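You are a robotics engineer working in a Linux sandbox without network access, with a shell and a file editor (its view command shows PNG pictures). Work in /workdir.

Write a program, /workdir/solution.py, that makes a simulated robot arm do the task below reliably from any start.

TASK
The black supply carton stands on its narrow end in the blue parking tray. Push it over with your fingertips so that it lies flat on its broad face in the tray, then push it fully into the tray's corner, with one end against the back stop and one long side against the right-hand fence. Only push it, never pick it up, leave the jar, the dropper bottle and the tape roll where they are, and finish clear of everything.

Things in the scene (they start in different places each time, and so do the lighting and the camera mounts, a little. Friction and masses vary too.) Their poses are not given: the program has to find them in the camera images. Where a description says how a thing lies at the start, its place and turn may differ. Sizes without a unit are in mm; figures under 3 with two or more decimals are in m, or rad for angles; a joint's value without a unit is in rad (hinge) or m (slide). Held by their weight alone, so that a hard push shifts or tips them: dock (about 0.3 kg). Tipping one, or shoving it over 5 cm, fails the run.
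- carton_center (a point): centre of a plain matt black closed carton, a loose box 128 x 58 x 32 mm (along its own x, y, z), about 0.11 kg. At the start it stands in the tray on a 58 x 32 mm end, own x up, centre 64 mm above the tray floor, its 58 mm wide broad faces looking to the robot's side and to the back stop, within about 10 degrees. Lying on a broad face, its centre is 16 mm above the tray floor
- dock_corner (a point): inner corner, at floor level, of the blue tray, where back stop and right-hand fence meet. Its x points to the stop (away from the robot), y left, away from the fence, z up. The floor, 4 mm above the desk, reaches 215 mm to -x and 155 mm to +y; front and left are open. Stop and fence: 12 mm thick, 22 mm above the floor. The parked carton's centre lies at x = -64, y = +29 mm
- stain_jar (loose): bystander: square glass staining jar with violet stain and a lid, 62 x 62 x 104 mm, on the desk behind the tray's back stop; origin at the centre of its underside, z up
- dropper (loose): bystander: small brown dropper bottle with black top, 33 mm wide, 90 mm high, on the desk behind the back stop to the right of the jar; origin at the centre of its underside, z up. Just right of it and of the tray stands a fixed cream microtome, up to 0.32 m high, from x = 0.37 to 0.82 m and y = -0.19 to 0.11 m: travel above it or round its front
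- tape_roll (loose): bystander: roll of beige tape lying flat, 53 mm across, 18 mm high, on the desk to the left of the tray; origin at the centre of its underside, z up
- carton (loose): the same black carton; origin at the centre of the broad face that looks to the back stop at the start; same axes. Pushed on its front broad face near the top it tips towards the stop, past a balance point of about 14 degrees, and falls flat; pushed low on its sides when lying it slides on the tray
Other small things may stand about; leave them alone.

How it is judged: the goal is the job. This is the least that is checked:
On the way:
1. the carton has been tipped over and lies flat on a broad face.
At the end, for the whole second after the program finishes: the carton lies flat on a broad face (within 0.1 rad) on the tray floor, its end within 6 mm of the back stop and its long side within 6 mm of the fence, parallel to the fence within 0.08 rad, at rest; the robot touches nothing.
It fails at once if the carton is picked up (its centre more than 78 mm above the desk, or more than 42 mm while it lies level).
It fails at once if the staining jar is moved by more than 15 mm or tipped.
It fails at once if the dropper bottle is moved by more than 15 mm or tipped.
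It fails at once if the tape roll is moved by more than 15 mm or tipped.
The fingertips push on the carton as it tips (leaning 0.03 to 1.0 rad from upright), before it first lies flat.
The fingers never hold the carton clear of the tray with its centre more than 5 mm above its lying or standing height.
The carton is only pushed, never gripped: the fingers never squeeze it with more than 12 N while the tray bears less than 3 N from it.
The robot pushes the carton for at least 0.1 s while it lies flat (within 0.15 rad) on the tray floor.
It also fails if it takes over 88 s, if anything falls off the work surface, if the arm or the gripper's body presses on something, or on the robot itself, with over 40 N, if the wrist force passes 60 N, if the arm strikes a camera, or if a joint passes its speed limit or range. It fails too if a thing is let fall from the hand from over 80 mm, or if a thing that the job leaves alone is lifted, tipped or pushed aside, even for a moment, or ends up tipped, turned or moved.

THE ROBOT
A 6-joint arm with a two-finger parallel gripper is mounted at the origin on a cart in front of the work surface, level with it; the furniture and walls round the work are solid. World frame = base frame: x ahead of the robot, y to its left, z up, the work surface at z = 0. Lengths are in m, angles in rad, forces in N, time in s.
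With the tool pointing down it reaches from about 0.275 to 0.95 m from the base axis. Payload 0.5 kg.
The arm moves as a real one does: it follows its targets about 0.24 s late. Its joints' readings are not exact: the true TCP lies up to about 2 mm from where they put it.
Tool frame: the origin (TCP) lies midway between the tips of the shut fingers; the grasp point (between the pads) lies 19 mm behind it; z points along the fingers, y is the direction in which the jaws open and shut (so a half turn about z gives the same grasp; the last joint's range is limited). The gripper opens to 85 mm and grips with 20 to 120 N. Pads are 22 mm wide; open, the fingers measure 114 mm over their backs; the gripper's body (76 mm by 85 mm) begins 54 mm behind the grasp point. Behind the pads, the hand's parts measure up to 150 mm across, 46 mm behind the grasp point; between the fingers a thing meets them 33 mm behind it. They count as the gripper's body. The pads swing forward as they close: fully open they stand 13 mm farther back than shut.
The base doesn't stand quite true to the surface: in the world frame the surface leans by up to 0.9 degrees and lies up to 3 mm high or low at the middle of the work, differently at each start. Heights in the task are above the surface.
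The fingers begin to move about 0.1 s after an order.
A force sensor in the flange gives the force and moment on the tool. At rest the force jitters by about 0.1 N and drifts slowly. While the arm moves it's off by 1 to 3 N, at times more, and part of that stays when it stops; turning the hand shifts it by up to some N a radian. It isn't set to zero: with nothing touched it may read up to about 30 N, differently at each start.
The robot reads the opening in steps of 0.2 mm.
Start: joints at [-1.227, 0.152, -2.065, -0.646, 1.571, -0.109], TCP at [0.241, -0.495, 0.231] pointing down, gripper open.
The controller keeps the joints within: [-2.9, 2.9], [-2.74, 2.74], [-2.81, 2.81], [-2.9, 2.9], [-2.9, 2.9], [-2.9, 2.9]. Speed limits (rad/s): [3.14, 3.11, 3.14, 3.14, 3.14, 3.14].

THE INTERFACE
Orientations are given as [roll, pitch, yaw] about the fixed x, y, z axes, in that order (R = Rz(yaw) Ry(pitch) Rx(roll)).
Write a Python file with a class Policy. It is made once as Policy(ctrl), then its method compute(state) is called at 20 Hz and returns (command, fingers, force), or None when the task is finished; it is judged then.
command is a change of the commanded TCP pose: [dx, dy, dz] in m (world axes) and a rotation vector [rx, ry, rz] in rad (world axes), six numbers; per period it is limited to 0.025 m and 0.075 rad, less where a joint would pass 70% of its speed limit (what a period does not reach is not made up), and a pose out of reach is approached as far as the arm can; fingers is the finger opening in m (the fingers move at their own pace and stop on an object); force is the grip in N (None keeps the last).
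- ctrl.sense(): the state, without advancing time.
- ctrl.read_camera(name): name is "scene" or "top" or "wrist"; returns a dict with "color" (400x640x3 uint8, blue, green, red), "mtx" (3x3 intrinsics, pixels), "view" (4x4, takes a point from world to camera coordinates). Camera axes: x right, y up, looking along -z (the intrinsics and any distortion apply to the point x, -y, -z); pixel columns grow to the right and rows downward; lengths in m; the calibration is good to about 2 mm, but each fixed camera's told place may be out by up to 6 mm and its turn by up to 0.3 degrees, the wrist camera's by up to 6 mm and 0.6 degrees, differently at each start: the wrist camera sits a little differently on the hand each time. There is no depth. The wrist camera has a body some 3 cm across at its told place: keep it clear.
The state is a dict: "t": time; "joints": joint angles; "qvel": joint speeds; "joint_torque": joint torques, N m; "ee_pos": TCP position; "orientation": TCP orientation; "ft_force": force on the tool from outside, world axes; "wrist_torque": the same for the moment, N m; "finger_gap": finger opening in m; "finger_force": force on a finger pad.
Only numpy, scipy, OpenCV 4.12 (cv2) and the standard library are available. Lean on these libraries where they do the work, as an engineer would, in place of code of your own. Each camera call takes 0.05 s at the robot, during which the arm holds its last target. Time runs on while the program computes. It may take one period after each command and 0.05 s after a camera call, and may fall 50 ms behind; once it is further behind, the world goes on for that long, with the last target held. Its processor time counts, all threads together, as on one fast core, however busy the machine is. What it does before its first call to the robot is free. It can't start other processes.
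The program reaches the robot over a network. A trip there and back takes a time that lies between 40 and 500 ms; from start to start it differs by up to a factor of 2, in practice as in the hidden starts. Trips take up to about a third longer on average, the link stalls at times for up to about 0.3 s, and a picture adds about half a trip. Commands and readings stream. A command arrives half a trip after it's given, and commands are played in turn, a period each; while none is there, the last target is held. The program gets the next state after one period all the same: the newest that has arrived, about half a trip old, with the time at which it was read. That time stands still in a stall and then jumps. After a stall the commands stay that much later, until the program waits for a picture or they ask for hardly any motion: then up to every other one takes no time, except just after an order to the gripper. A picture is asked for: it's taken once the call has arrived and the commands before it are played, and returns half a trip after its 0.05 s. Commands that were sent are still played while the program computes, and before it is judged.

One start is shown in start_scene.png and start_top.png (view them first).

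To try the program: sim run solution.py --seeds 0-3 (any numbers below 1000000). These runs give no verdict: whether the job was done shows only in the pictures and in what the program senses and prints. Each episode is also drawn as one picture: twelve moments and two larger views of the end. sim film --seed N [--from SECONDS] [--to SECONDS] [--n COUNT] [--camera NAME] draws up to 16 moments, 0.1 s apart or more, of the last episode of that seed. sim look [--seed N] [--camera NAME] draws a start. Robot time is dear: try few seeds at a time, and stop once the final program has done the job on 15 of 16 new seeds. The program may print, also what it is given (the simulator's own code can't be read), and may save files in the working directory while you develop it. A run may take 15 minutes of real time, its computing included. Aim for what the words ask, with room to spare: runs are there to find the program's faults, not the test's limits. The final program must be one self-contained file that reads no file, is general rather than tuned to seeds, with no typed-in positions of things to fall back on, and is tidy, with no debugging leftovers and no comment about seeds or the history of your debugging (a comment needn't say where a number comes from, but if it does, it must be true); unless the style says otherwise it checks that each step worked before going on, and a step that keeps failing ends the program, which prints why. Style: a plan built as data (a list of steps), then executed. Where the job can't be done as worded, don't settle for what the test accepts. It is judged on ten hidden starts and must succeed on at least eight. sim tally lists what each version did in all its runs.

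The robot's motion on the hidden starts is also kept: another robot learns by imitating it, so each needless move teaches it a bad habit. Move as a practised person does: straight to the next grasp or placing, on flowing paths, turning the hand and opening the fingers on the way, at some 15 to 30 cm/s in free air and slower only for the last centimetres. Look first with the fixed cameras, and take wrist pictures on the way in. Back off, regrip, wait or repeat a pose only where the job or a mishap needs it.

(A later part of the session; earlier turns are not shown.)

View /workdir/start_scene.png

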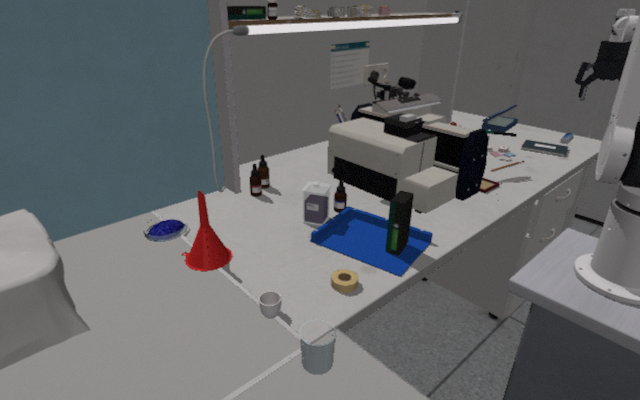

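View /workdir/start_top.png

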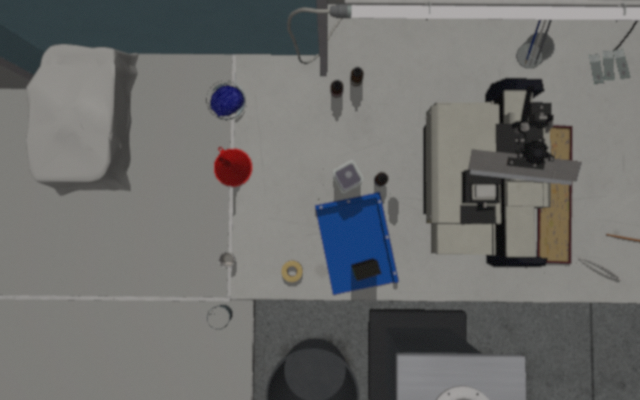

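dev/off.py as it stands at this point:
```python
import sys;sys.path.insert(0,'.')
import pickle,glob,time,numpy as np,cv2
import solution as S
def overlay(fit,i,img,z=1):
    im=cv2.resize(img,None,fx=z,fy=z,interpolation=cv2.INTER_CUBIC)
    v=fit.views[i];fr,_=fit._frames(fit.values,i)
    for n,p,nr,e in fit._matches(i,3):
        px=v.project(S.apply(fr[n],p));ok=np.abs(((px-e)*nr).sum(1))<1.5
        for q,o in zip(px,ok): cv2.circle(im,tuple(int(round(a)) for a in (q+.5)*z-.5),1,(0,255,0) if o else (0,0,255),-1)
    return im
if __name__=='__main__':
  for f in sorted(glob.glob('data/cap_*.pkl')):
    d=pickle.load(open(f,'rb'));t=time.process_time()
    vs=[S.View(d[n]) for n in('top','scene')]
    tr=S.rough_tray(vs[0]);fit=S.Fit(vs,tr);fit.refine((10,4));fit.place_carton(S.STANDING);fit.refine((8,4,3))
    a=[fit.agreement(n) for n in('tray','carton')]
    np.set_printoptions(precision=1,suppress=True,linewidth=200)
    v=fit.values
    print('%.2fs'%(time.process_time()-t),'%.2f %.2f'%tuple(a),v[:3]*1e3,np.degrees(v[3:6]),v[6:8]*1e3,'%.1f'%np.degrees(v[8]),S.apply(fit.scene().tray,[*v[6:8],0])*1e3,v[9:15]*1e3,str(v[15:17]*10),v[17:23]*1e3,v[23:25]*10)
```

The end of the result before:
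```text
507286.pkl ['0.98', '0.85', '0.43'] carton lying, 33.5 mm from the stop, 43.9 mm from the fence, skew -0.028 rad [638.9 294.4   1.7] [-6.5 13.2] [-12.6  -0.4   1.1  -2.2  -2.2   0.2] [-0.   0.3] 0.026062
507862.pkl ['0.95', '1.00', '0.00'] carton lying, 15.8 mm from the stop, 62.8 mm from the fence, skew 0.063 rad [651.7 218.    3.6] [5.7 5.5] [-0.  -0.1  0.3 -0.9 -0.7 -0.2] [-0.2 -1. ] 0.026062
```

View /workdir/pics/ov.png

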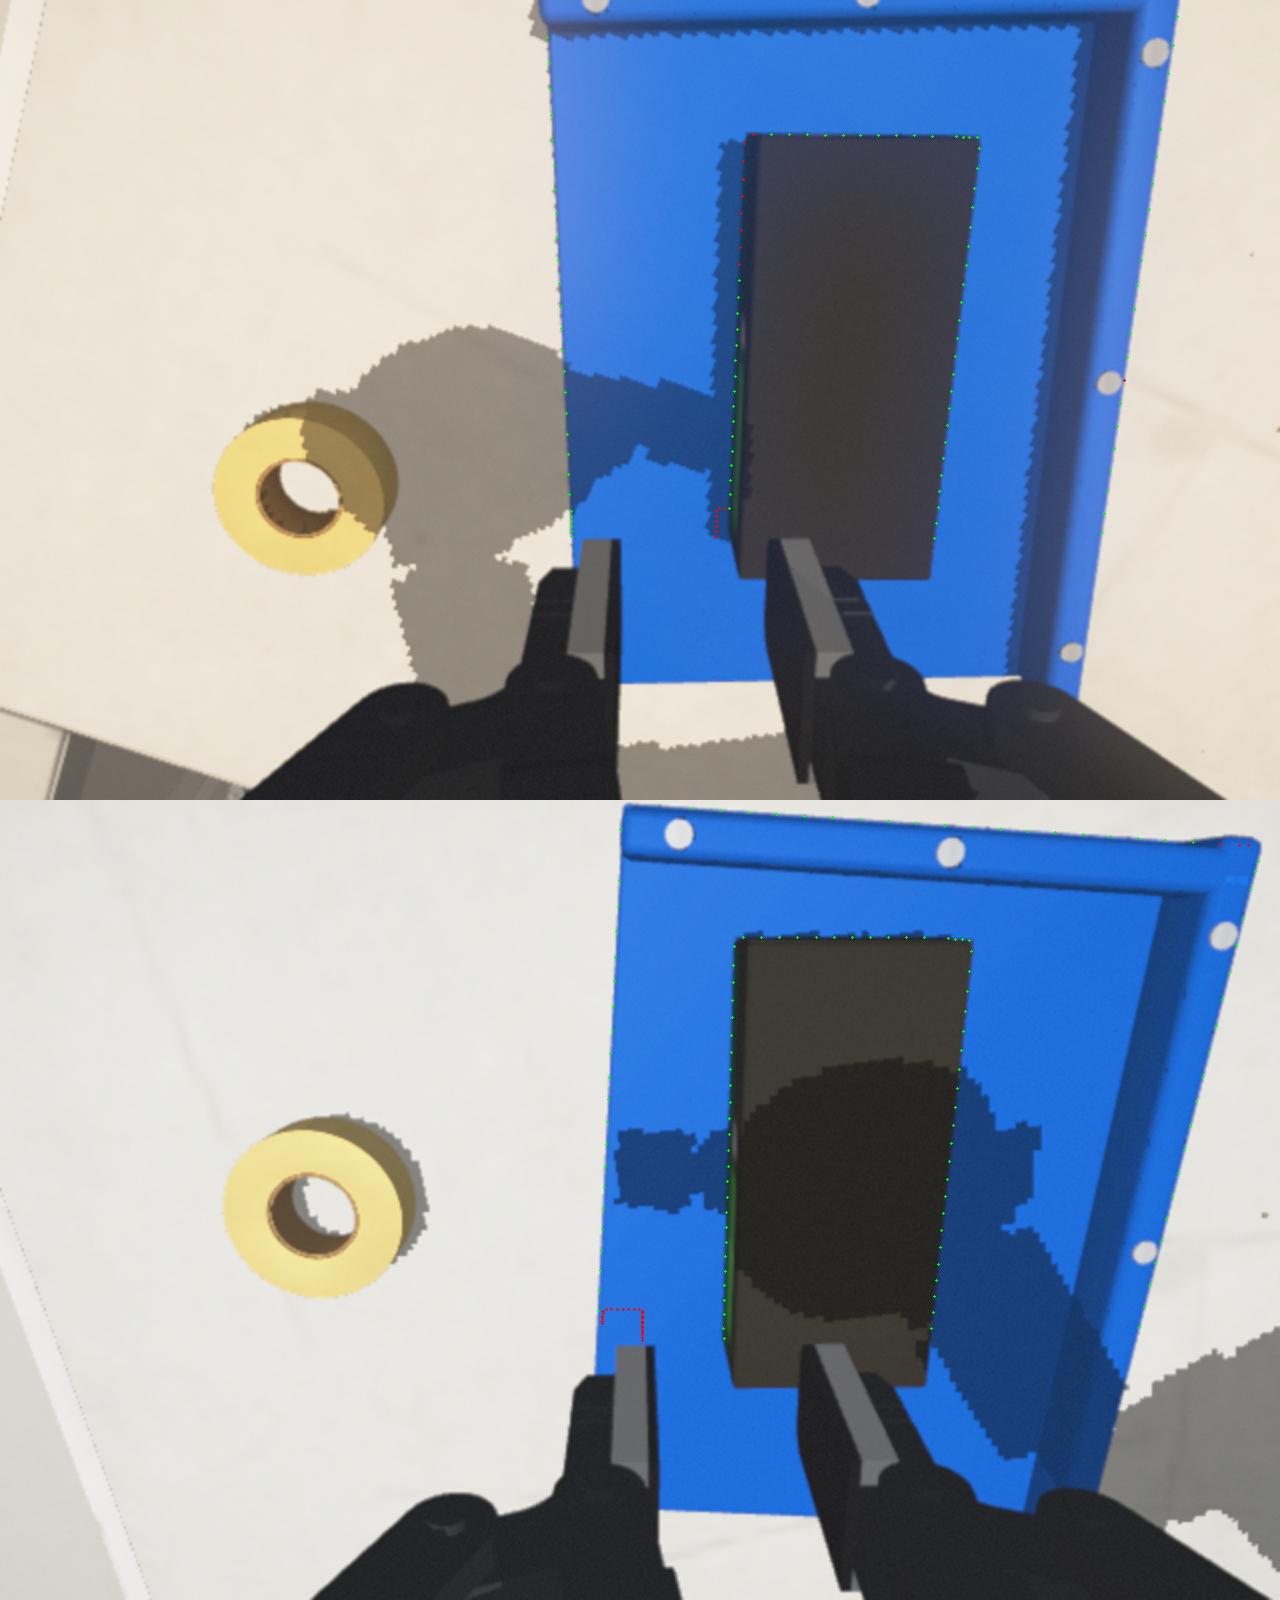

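```bash
cd /workdir; cat > dev/pad.py <<'E'
from off import *
from scipy.optimize import least_squares
np.set_printoptions(precision=1,suppress=True,linewidth=200)
D=[pickle.load(open(f,'rb')) for f in sorted(glob.glob('data/cap_*.pkl'))]
def lines(gap,hw,tip,th,ln=0.03):
    L=[]
    for s in(-1,1):
        y=s*gap/2
        L+=[((-hw,y,tip),(hw,y,tip),(0,y,tip-.01)),((-hw,y,tip),(-hw,y,tip-.02),(0,y,tip-.01)),((hw,y,tip),(hw,y,tip-ln),(0,y,tip-.01)),((hw,y,tip),(hw,y+s*th,tip),(hw,y,tip-.01))]
    P=[];T=[];I=[]
    for a,b,c in np.array(L):
        u=np.linspace(.15,.85,10)[:,None];P.append(a+u*(b-a));T.append(np.tile(b-a,(10,1)));I.append(np.tile(c,(10,1)))
    return map(np.vstack,(P,T,I))
out=[];R=[]
for d in D:
    v=S.View(d['wrist']);H=v.from_world@S.hand_pose(d['st']);gap=d['st']['finger_gap']
    g=cv2.GaussianBlur(np.log(cv2.cvtColor(d['wrist']['color'],cv2.COLOR_BGR2GRAY).astype(np.float32)+20),(0,0),.8)
    P,T,I=lines(gap,.011,-.013,.0065)
    pr=lambda x,P:v.project(S.apply(S.rigid(x[:3],x[3:])@H,P))
    x=np.zeros(6);p=pr(x,P);t=pr(x,P+T*.01)-p;n=t[:,::-1]*(1,-1);n/=np.linalg.norm(n,axis=1)[:,None];n*=np.sign(((p-pr(x,I))*n).sum(1))[:,None]
    smp=lambda q:cv2.remap(g,q.astype(np.float32),None,cv2.INTER_LINEAR)
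    G=np.stack(np.meshgrid(*[np.arange(-9,9.1,1)*1e-3]*3),-1).reshape(-1,3)
    q=v.project((S.apply(H,P)[None]+G[:,None]).reshape(-1,3)).reshape(len(G),-1,2)
    sc=np.clip(smp(q+2*n)-smp(q-2*n),-.3,.3).mean(1);x[:3]=G[sc.argmax()]
    sp=np.array([.004]*3+[.005]*3)
    for it in range(2):
        p=pr(x,P);st=np.arange(-3,3.1,.25);pf=np.diff(smp(p[:,None]+st[:,None]*n[:,None]),axis=1).clip(1e-4)**2
        e=p+((pf*(st[:-1]+.125)).sum(1)/pf.sum(1))[:,None]*n
        x=least_squares(lambda x:np.r_[((pr(x,P)-e)*n).sum(1),x/sp],x,x_scale=sp,loss='soft_l1').x
    r=((pr(x,P)-e)*n).sum(1).reshape(8,10).mean(1);R.append(np.r_[np.linalg.inv(S.rigid(x[:3],x[3:])@H)[:3,3]*1e3-np.linalg.inv(H)[:3,3]*1e3,x[3:]*1e3,r])
    print('%.2f'%sc.max(),R[-1])
    im=cv2.resize((255*(d['wrist']['color']/255)**.6).astype(np.uint8),None,fx=4,fy=4,interpolation=cv2.INTER_CUBIC)
    for a in pr(x,P): cv2.circle(im,tuple(int(round(b)) for b in (a+.5)*4-.5),1,(0,255,0),-1)
    out.append(np.hstack([im[1040:1600,700:1020],im[1040:1600,1900:2380]]))
print(np.mean(R,0),np.std(R,0))
cv2.imwrite('pics/ov.png',np.vstack([np.hstack(out[i:i+2]) for i in (0,4,10)]))
E
python3 dev/pad.py
cat > dev/tr.py <<'E'
from off import *
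np.set_printoptions(precision=1,suppress=True,linewidth=200)
L=pickle.load(open(sorted(glob.glob('data/%s_*.pkl'%sys.argv[1]))[int(sys.argv[2])],'rb'))
Ti=np.linalg.inv(L['sc'][-1][0])
for i,(s,t) in enumerate(zip(L['st'],L['tg'])):
    if i>=int(sys.argv[3]): print(i,'%.2f'%s['t'],S.apply(Ti,t[:3,3])*1e3,S.apply(Ti,s['ee_pos'])*1e3,Ti[:3,:3]@(s['ft_force']-L['st'][0]['ft_force']),'%.1f'%(s['finger_gap']*1e3),'PIC'*any(p[2]==i+1 for p in L['pics']))
E
python3 dev/tr.py a 0 55
```

View /workdir/pics/ov.png

```text
0.23 [ -0.5  -1.7   1.3 -24.7   0.3  -3.5  -0.2  -1.2  -1.6   0.1  -0.4  -0.7  -1.5   0.6]
0.23 [ -3.1   4.6   0.7 -49.7   0.5 -10.   -2.1   0.1  -1.7   0.6  -2.1   0.4  -1.4   1.2]
0.23 [ -2.1   2.5   3.9 -22.3  14.1 -10.6  -1.9   0.1  -2.2   0.5  -2.2   1.2  -0.8   1.4]
0.24 [  0.5  -2.2   0.2 -37.5  -8.1   1.1  -1.5   0.8  -0.5   0.5  -2.2   0.3  -1.7   1.2]
0.23 [-1.6 -0.9  1.  -2.6 -3.3 -5.7 -1.6  0.7 -0.4  0.7  0.1 -1.6 -1.3 -0.2]
0.24 [ -5.7  -3.4   0.4 -15.3 -11.2   0.4  -1.3   1.2  -0.2   0.5  -2.4   0.4  -1.6   1.1]
0.24 [-0.1 -2.   7.2 -7.  -1.7 -5.7 -1.1  0.8 -0.4  0.6 -2.4  1.2 -0.8  1.2]
0.24 [  0.8   1.4   4.  -11.6  -3.3   1.8  -1.5   1.2  -0.5   0.5  -2.1   0.7  -0.9   1.2]
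0.23 [-1.6  1.4  7.7 -7.1  2.  -2.5 -2.   0.5 -0.8  0.7  0.1 -1.7 -0.9 -0.2]
0.23 [-1.  -3.2  7.1 -3.7 -1.1  1.3 -1.5  0.7 -0.3  0.6  0.1 -1.7 -1.3 -0.1]
0.25 [ -0.5   4.6  -1.9 -37.2   2.6  -9.9  -2.1  -0.   -2.4   0.5  -2.2   0.6  -1.1   1.3]
0.24 [  1.5  -2.8  -0.6 -31.7  -6.1   0.7  -1.4   0.9  -0.3   0.5  -2.1   0.4  -1.5   1.1]
[ -1.1  -0.1   2.6 -20.9  -1.3  -3.5  -1.5   0.5  -0.9   0.5  -1.5  -0.   -1.2   0.8] [ 1.9  2.8  3.1 14.8  6.1  4.6  0.5  0.6  0.8  0.2  1.   1.   0.3  0.6]
55 3.28 [-272.7   51.7  134.8] [-338.8  -13.3  196.4] [5.8 7.9 0. ] 26.1 
56 3.33 [-263.8   59.3  126.8] [-331.5   -5.5  190.4] [ 5.2  8.3 -0.1] 26.1 
57 3.37 [-255.3   65.5  120.3] [-324.2    2.1  184.1] [4.7 8.4 0.1] 26.1 
58 3.43 [-247.1   70.1  115.3] [-312.4   13.8  173.5] [5.8 7.2 1. ] 26.1 
59 3.48 [-239.4   73.2  112. ] [-303.5   22.4  165.3] [ 5.9  7.7 -0.6] 26.1 
60 3.53 [-232.5   74.7  110.3] [-294.5   30.8  157.1] [ 3.8  8.7 -0.6] 26.1 
61 3.58 [-226.    74.9  110. ] [-287.2   37.6  150.3] [ 5.6  8.3 -0.1] 26.1 
62 3.63 [-218.6   74.8  110. ] [-277.1   46.4  141. ] [ 5.4  7.9 -0.9] 26.1 
63 3.67 [-212.6   74.7  110. ] [-270.2   52.1  135. ] [ 4.8  8.6 -1.3] 26.1 
64 3.73 [-208.3   74.6  110.1] [-260.9   58.9  127.6] [ 5.8  8.4 -0.7] 26.1 
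65 3.78 [-204.8   74.6  110.4] [-253.3   63.5  122.7] [5.8 8.7 0. ] 26.1 
66 3.83 [-201.3   74.5  110.6] [-247.1   66.4  119.5] [ 5.5  8.  -1.3] 26.1 
67 3.88 [-197.8   74.4  110.9] [-239.9   68.9  116.9] [ 5.1  8.8 -0.7] 26.1 
68 3.93 [-194.3   74.4  111.1] [-231.7   70.9  115.1] [ 5.2  8.6 -1. ] 26.1 
69 3.98 [-190.8   74.3  111.4] [-225.2   72.   114.3] [ 4.8  8.7 -0.3] 26.1 
70 4.02 [-187.3   74.3  111.7] [-220.9   72.5  114.1] [ 5.1  8.7 -0.3] 26.1 
71 4.08 [-183.8   74.2  111.9] [-213.    73.2  114. ] [ 5.6  8.4 -0.5] 26.1 
72 4.13 [-180.3   74.1  112.2] [-208.2   73.5  113.8] [5.3 7.8 0.1] 26.1 
73 4.17 [-176.9   74.1  112.5] [-204.6   73.7  113.5] [5.3 8.  0.3] 26.1 
74 4.22 [-173.4   74.   112.7] [-200.5   74.   113.3] [ 5.2  7.8 -0.3] 26.1 
75 4.28 [-169.9   74.   113. ] [-196.    74.3  113.1] [ 4.8  8.8 -0. ] 26.1 
76 4.33 [-166.4   73.9  113.3] [-192.3   74.5  113.1] [4.4 8.1 0.3] 26.1 
77 4.37 [-162.6   74.1  113.6] [-189.9   74.7  113.1] [5.  7.8 0.6] 26.1 
78 4.43 [-157.9   75.2  114.1] [-185.    75.   113.2] [ 4.9  7.7 -0.1] 26.1 
79 4.48 [-152.5   78.   114.9] [-181.5   75.2  113.3] [5.3 7.9 0.1] 26.1 
80 4.53 [-147.3   82.6  116. ] [-178.    75.4  113.5] [ 5.1  8.3 -0.2] 26.1 
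81 4.58 [-141.6   88.1  117.2] [-175.    75.5  113.6] [5.9 7.9 0.6] 26.1 
82 4.63 [-135.9   93.6  118.4] [-170.7   75.4  113.8] [5.6 7.7 0.1] 26.1 
83 4.67 [-130.2   99.1  119.7] [-167.4   75.5  114.1] [ 5.   7.7 -0.2] 26.1 
84 4.73 [-124.6  104.6  120.9] [-162.3   75.8  114.6] [5.3 8.  0.3] 26.1 
85 4.77 [-118.9  110.1  122.1] [-159.    76.1  115. ] [5.2 7.7 0.2] 26.1 
86 4.83 [-113.8  115.   123.2] [-152.1   78.5  116.1] [5.1 7.4 0.5] 26.1 
87 4.88 [-109.9  118.8  124.1] [-146.7   81.9  117.1] [5.  7.3 0.1] 26.1 
88 4.92 [-107.3  121.3  124.6] [-142.2   85.3  117.9] [ 4.9  7.7 -0.7] 26.1 
89 4.98 [-106.1  122.4  124.9] [-135.7   90.6  119.2] [3.9 7.  0.8] 26.1 
90 5.03 [-105.6  122.9  125. ] [-130.2   95.5  120.4] [4.8 7.7 0.8] 26.1 
91 5.08 [-105.6  122.9  125. ] [-124.8  100.4  121.5] [5.3 8.9 0.2] 26.1 
92 5.13 [-105.6  122.9  125. ] [-119.8  105.   122.5] [6.1 7.8 0.3] 26.1 
93 5.18 [-105.6  122.9  125. ] [-115.5  109.1  123.4] [5.4 8.2 0.7] 26.1 
94 5.23 [-105.6  122.9  125. ] [-112.3  112.6  124.1] [6.2 9.2 0. ] 26.1 
95 5.28 [-105.6  122.9  125. ] [-110.1  115.4  124.5] [ 5.3  8.  -0.5] 26.1 
96 5.33 [-105.6  122.9  125. ] [-108.7  117.5  124.8] [ 5.1  8.4 -0. ] 26.1 
97 5.38 [-105.6  122.9  125. ] [-107.8  119.   125. ] [5.2 7.8 0. ] 26.1 PIC
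```

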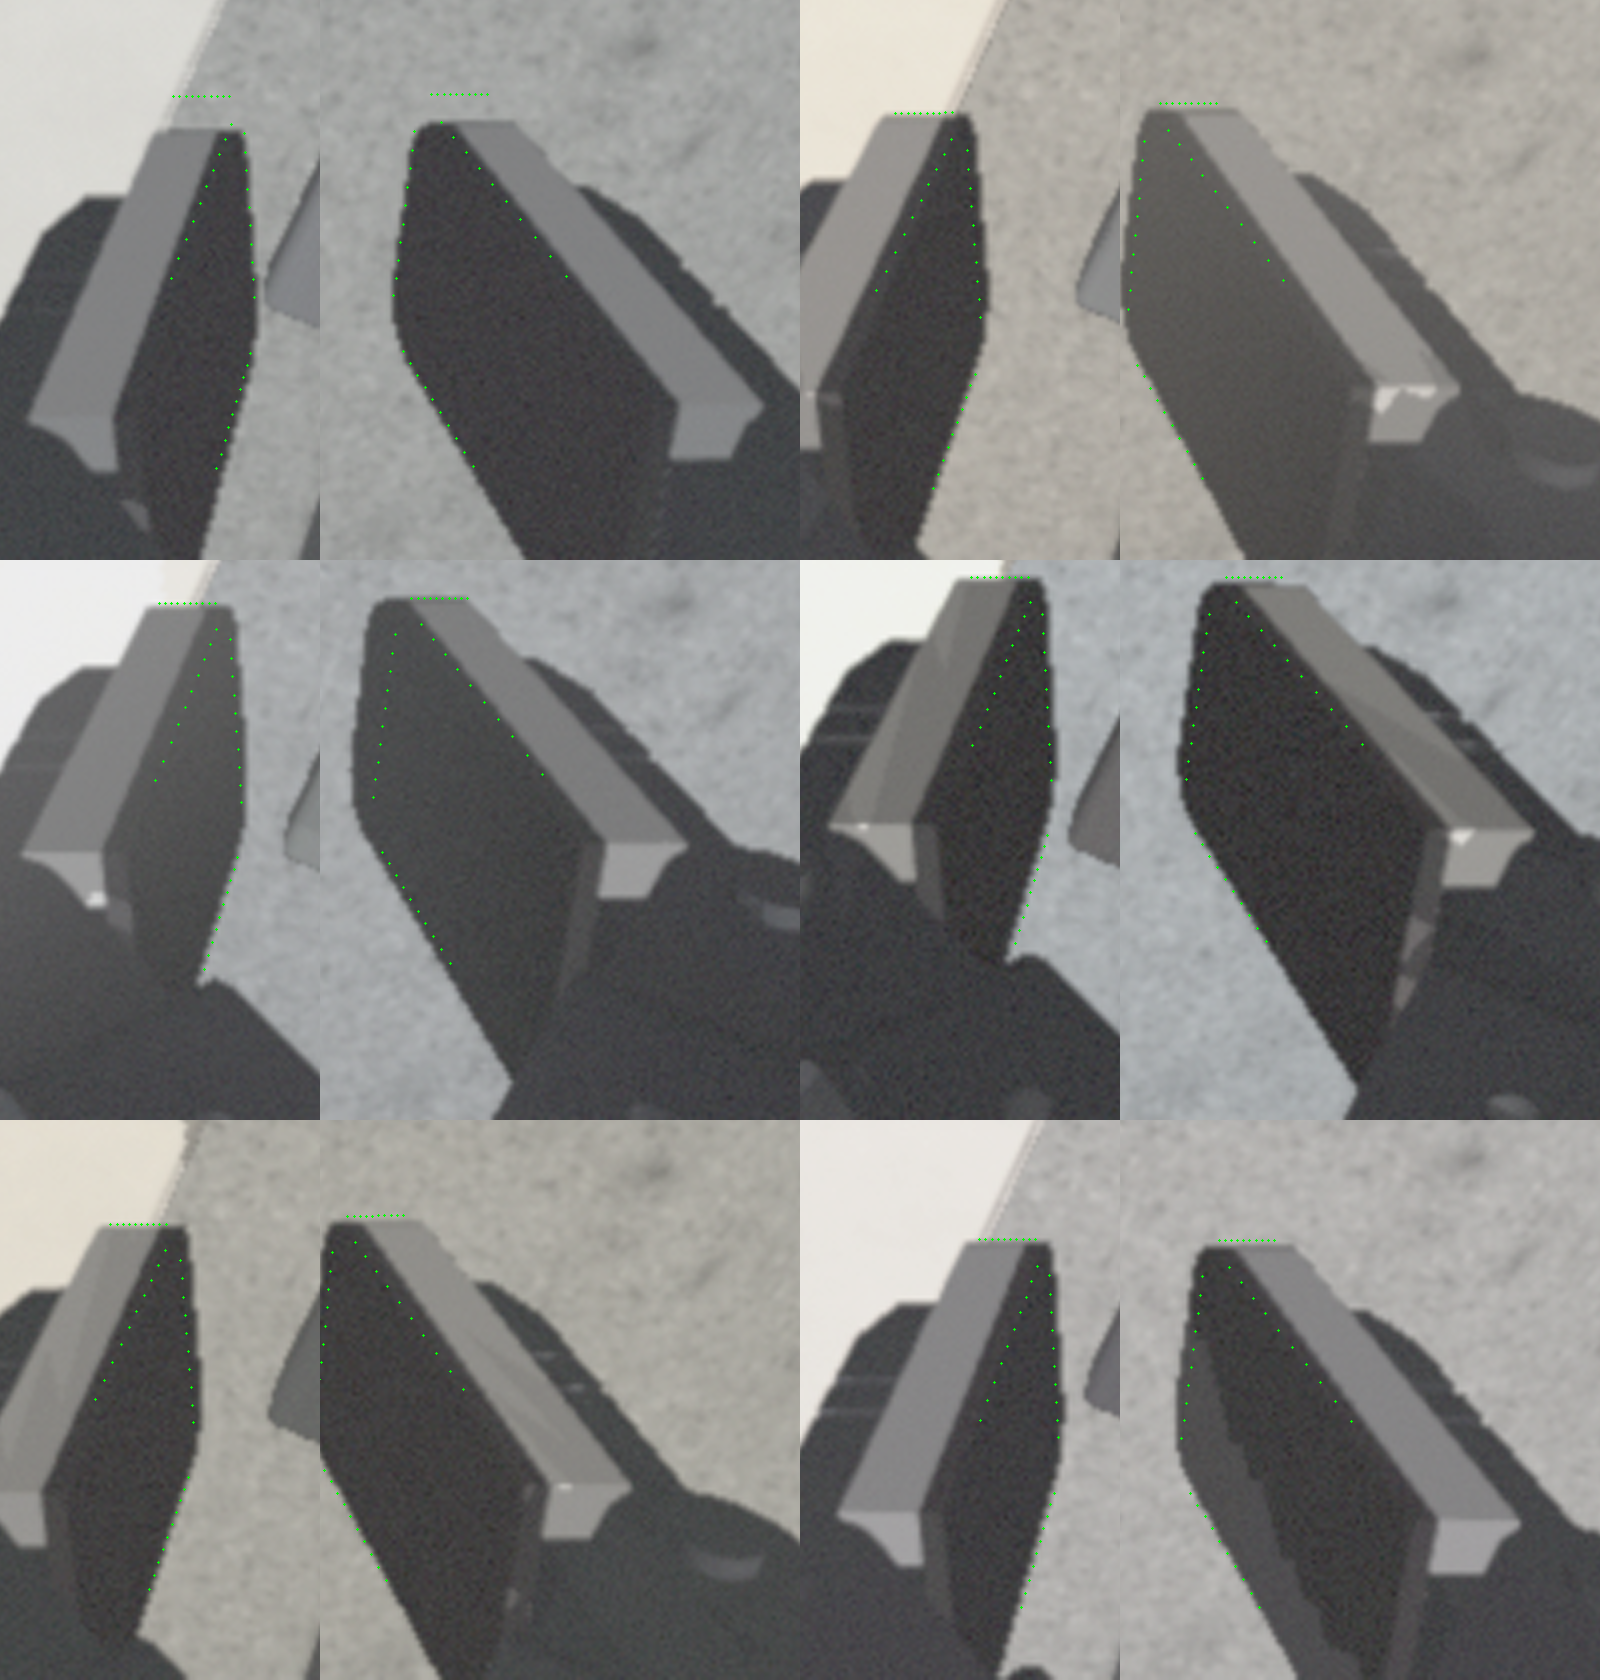

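```bash
cd /workdir; cat > dev/pad2.py <<'E'
from off import *
from scipy.optimize import least_squares
np.set_printoptions(precision=1,suppress=True,linewidth=200)
D=[pickle.load(open(f,'rb')) for f in sorted(glob.glob('data/cap_*.pkl'))]
def lines(gap,g):
    hw,tip,rub,th,dg,hw2=g*1e-3;L=[]
    for s in(-1,1):
        y=s*(gap/2+dg);m=y+s*rub;o=y+s*th
        L+=[((-hw2,y,tip),(hw2,y,tip),(0,y,tip-.01)),((-hw2,y,tip),(-hw2,y,tip-.02),(0,y,tip-.01)),((hw,m,tip),(hw,m,tip-.036),(0,y,tip-.01)),((hw,m,tip),(hw,o,tip),(hw,m,tip-.01)),((hw,o,tip-.014),(hw,o,tip-.036),(hw,o+s*.01,tip-.02))]
    P=[];T=[];I=[]
    for a,b,c in np.array(L):
        u=np.linspace(.15,.85,10)[:,None];P.append(a+u*(b-a));T.append(np.tile(b-a,(10,1)));I.append(np.tile(c,(10,1)))
    return list(map(np.vstack,(P,T,I)))
g=np.array([11,-14.5,1.3,7.5,0,11]);X=np.zeros((12,6))
V=[S.View(d['wrist']) for d in D];H=[v.from_world@S.hand_pose(d['st']) for v,d in zip(V,D)];gap=D[0]['st']['finger_gap']
IM=[cv2.GaussianBlur(np.log(cv2.cvtColor(d['wrist']['color'],cv2.COLOR_BGR2GRAY).astype(np.float32)+20),(0,0),.8) for d in D]
RAW=[cv2.GaussianBlur(cv2.cvtColor(d['wrist']['color'],cv2.COLOR_BGR2GRAY).astype(np.float32),(0,0),.6) for d in D]
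pr=lambda i,x,P:V[i].project(S.apply(S.rigid((0,0,0),x[3:])@S.rigid(x[:3])@H[i],P))
sp=np.array([.003]*3+[.004]*3)
for it in range(4):
    P,T,I=lines(gap,g);E=[];N=[]
    for i in range(12):
        x=X[i];p=pr(i,x,P);t=pr(i,x,P+T*.01)-p;n=t[:,::-1]*(1,-1);n/=np.linalg.norm(n,axis=1)[:,None];n*=np.sign(((p-pr(i,x,I))*n).sum(1))[:,None]
        smp=lambda q,A=IM:cv2.remap(A[i],q.astype(np.float32),None,cv2.INTER_LINEAR)
        if it==0:
            G=np.stack(np.meshgrid(*[np.arange(-9,9.1,.75)*1e-3]*3),-1).reshape(-1,3)
            q=V[i].project((S.apply(H[i],P)[None]+G[:,None]).reshape(-1,3)).reshape(len(G),-1,2)
            sc=np.clip(smp(q+2*n)-smp(q-2*n),-.5,.5).mean(1);x[:3]=G[sc.argmax()]
        p=pr(i,x,P);st=np.arange(-3.5,3.6,.25);pf=np.diff(smp(p[:,None]+st[:,None]*n[:,None],RAW),axis=1).clip(1e-4)**2
        E.append(p+((pf*(st[:-1]+.125)).sum(1)/pf.sum(1))[:,None]*n);N.append(n)
    def res(z):
        P=lines(gap,z[:6])[0];X=z[6:].reshape(12,6)
        return np.r_[np.concatenate([((pr(i,X[i],P)-E[i])*N[i]).sum(1) for i in range(12)]),(X/sp).ravel()*.7,(z[4])/.1]
    z=least_squares(res,np.r_[g,X.ravel()],x_scale=np.r_[np.ones(6),np.tile(sp,12)],loss='soft_l1').x;g=z[:6];X=z[6:].reshape(12,6)
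    print(g.round(2).tolist())
r=res(z)[:1200].reshape(12,10,10)
for i in range(12): print(X[i]*1e3,r[i].mean(1),r[i].std().round(2))
print(X.mean(0)*1e3)
E
python3 dev/pad2.py
```

```text
[8.81, -14.74, 2.54, 7.82, -0.02, 11.37]
[7.92, -14.71, 2.6, 7.83, -0.01, 12.2]
[7.92, -14.78, 2.59, 7.81, -0.0, 12.22]
[7.93, -14.78, 2.59, 7.81, -0.01, 12.21]
[  5.1   2.2  -1.   -1.8 -20.7  -3.9] [-0.1  0.4  0.3  0.1 -0.2 -0.  -0.2 -0.2  0.   0.2] 0.46
[-2.7  1.3 -0.2 -1.2 -9.1 -5.1] [-0.   0.3  0.3  0.1 -0.   0.  -0.2 -0.2 -0.   0.1] 0.36
[  2.7  -1.2  -2.6  -3.7 -15.8  -1.5] [-0.1  0.4  0.2  0.1 -0.1 -0.2 -0.2 -0.3  0.2  0.3] 0.41
[ 2.2  3.   1.9 -0.3 -7.2  3.2] [ 0.1  0.6  0.3  0.  -0.2 -0.1 -0.2 -0.2  0.1  0.1] 0.38
[  1.7  -3.5   4.   -0.3 -10.9  -7.9] [ 0.2  0.3  0.2  0.1 -0.2 -0.1 -0.4 -0.3 -0.   0.2] 0.44
[  3.6  -6.1   0.6  -0.5 -11.6   2.7] [ 0.1  0.5  0.3  0.  -0.2 -0.1 -0.4 -0.3  0.1  0.3] 0.45
[  4.4  -0.4  -4.6  -3.6 -16.5  -1.9] [ 0.2  0.3  0.2  0.  -0.2 -0.3 -0.2 -0.3  0.3  0.3] 0.46
[-1.   0.5 -0.8 -1.8 -4.6  4.7] [-0.2  0.5  0.2  0.1 -0.1 -0.  -0.2 -0.2  0.1  0.2] 0.38
[-0.5 -1.7 -1.7 -7.5 -7.  -4.1] [-0.2  0.2  0.1  0.1 -0.  -0.3 -0.1 -0.2  0.2  0.3] 0.34
[  4.2  -0.6  -1.9   1.3 -10.4   0.1] [ 0.2  0.4  0.1 -0.  -0.3 -0.1 -0.2 -0.4  0.1  0.1] 0.41
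[ -1.8   1.4   3.8  -1.3 -12.1  -3.9] [-0.1  0.4  0.2  0.1 -0.1 -0.1 -0.  -0.2  0.1  0.1] 0.35
[ 2.6  2.9  3.1 -0.5 -3.5  2.2] [ 0.1  0.5  0.3  0.  -0.2 -0.1 -0.1 -0.2  0.1  0.1] 0.39
[  1.7  -0.2   0.1  -1.8 -10.8  -1.3]
```

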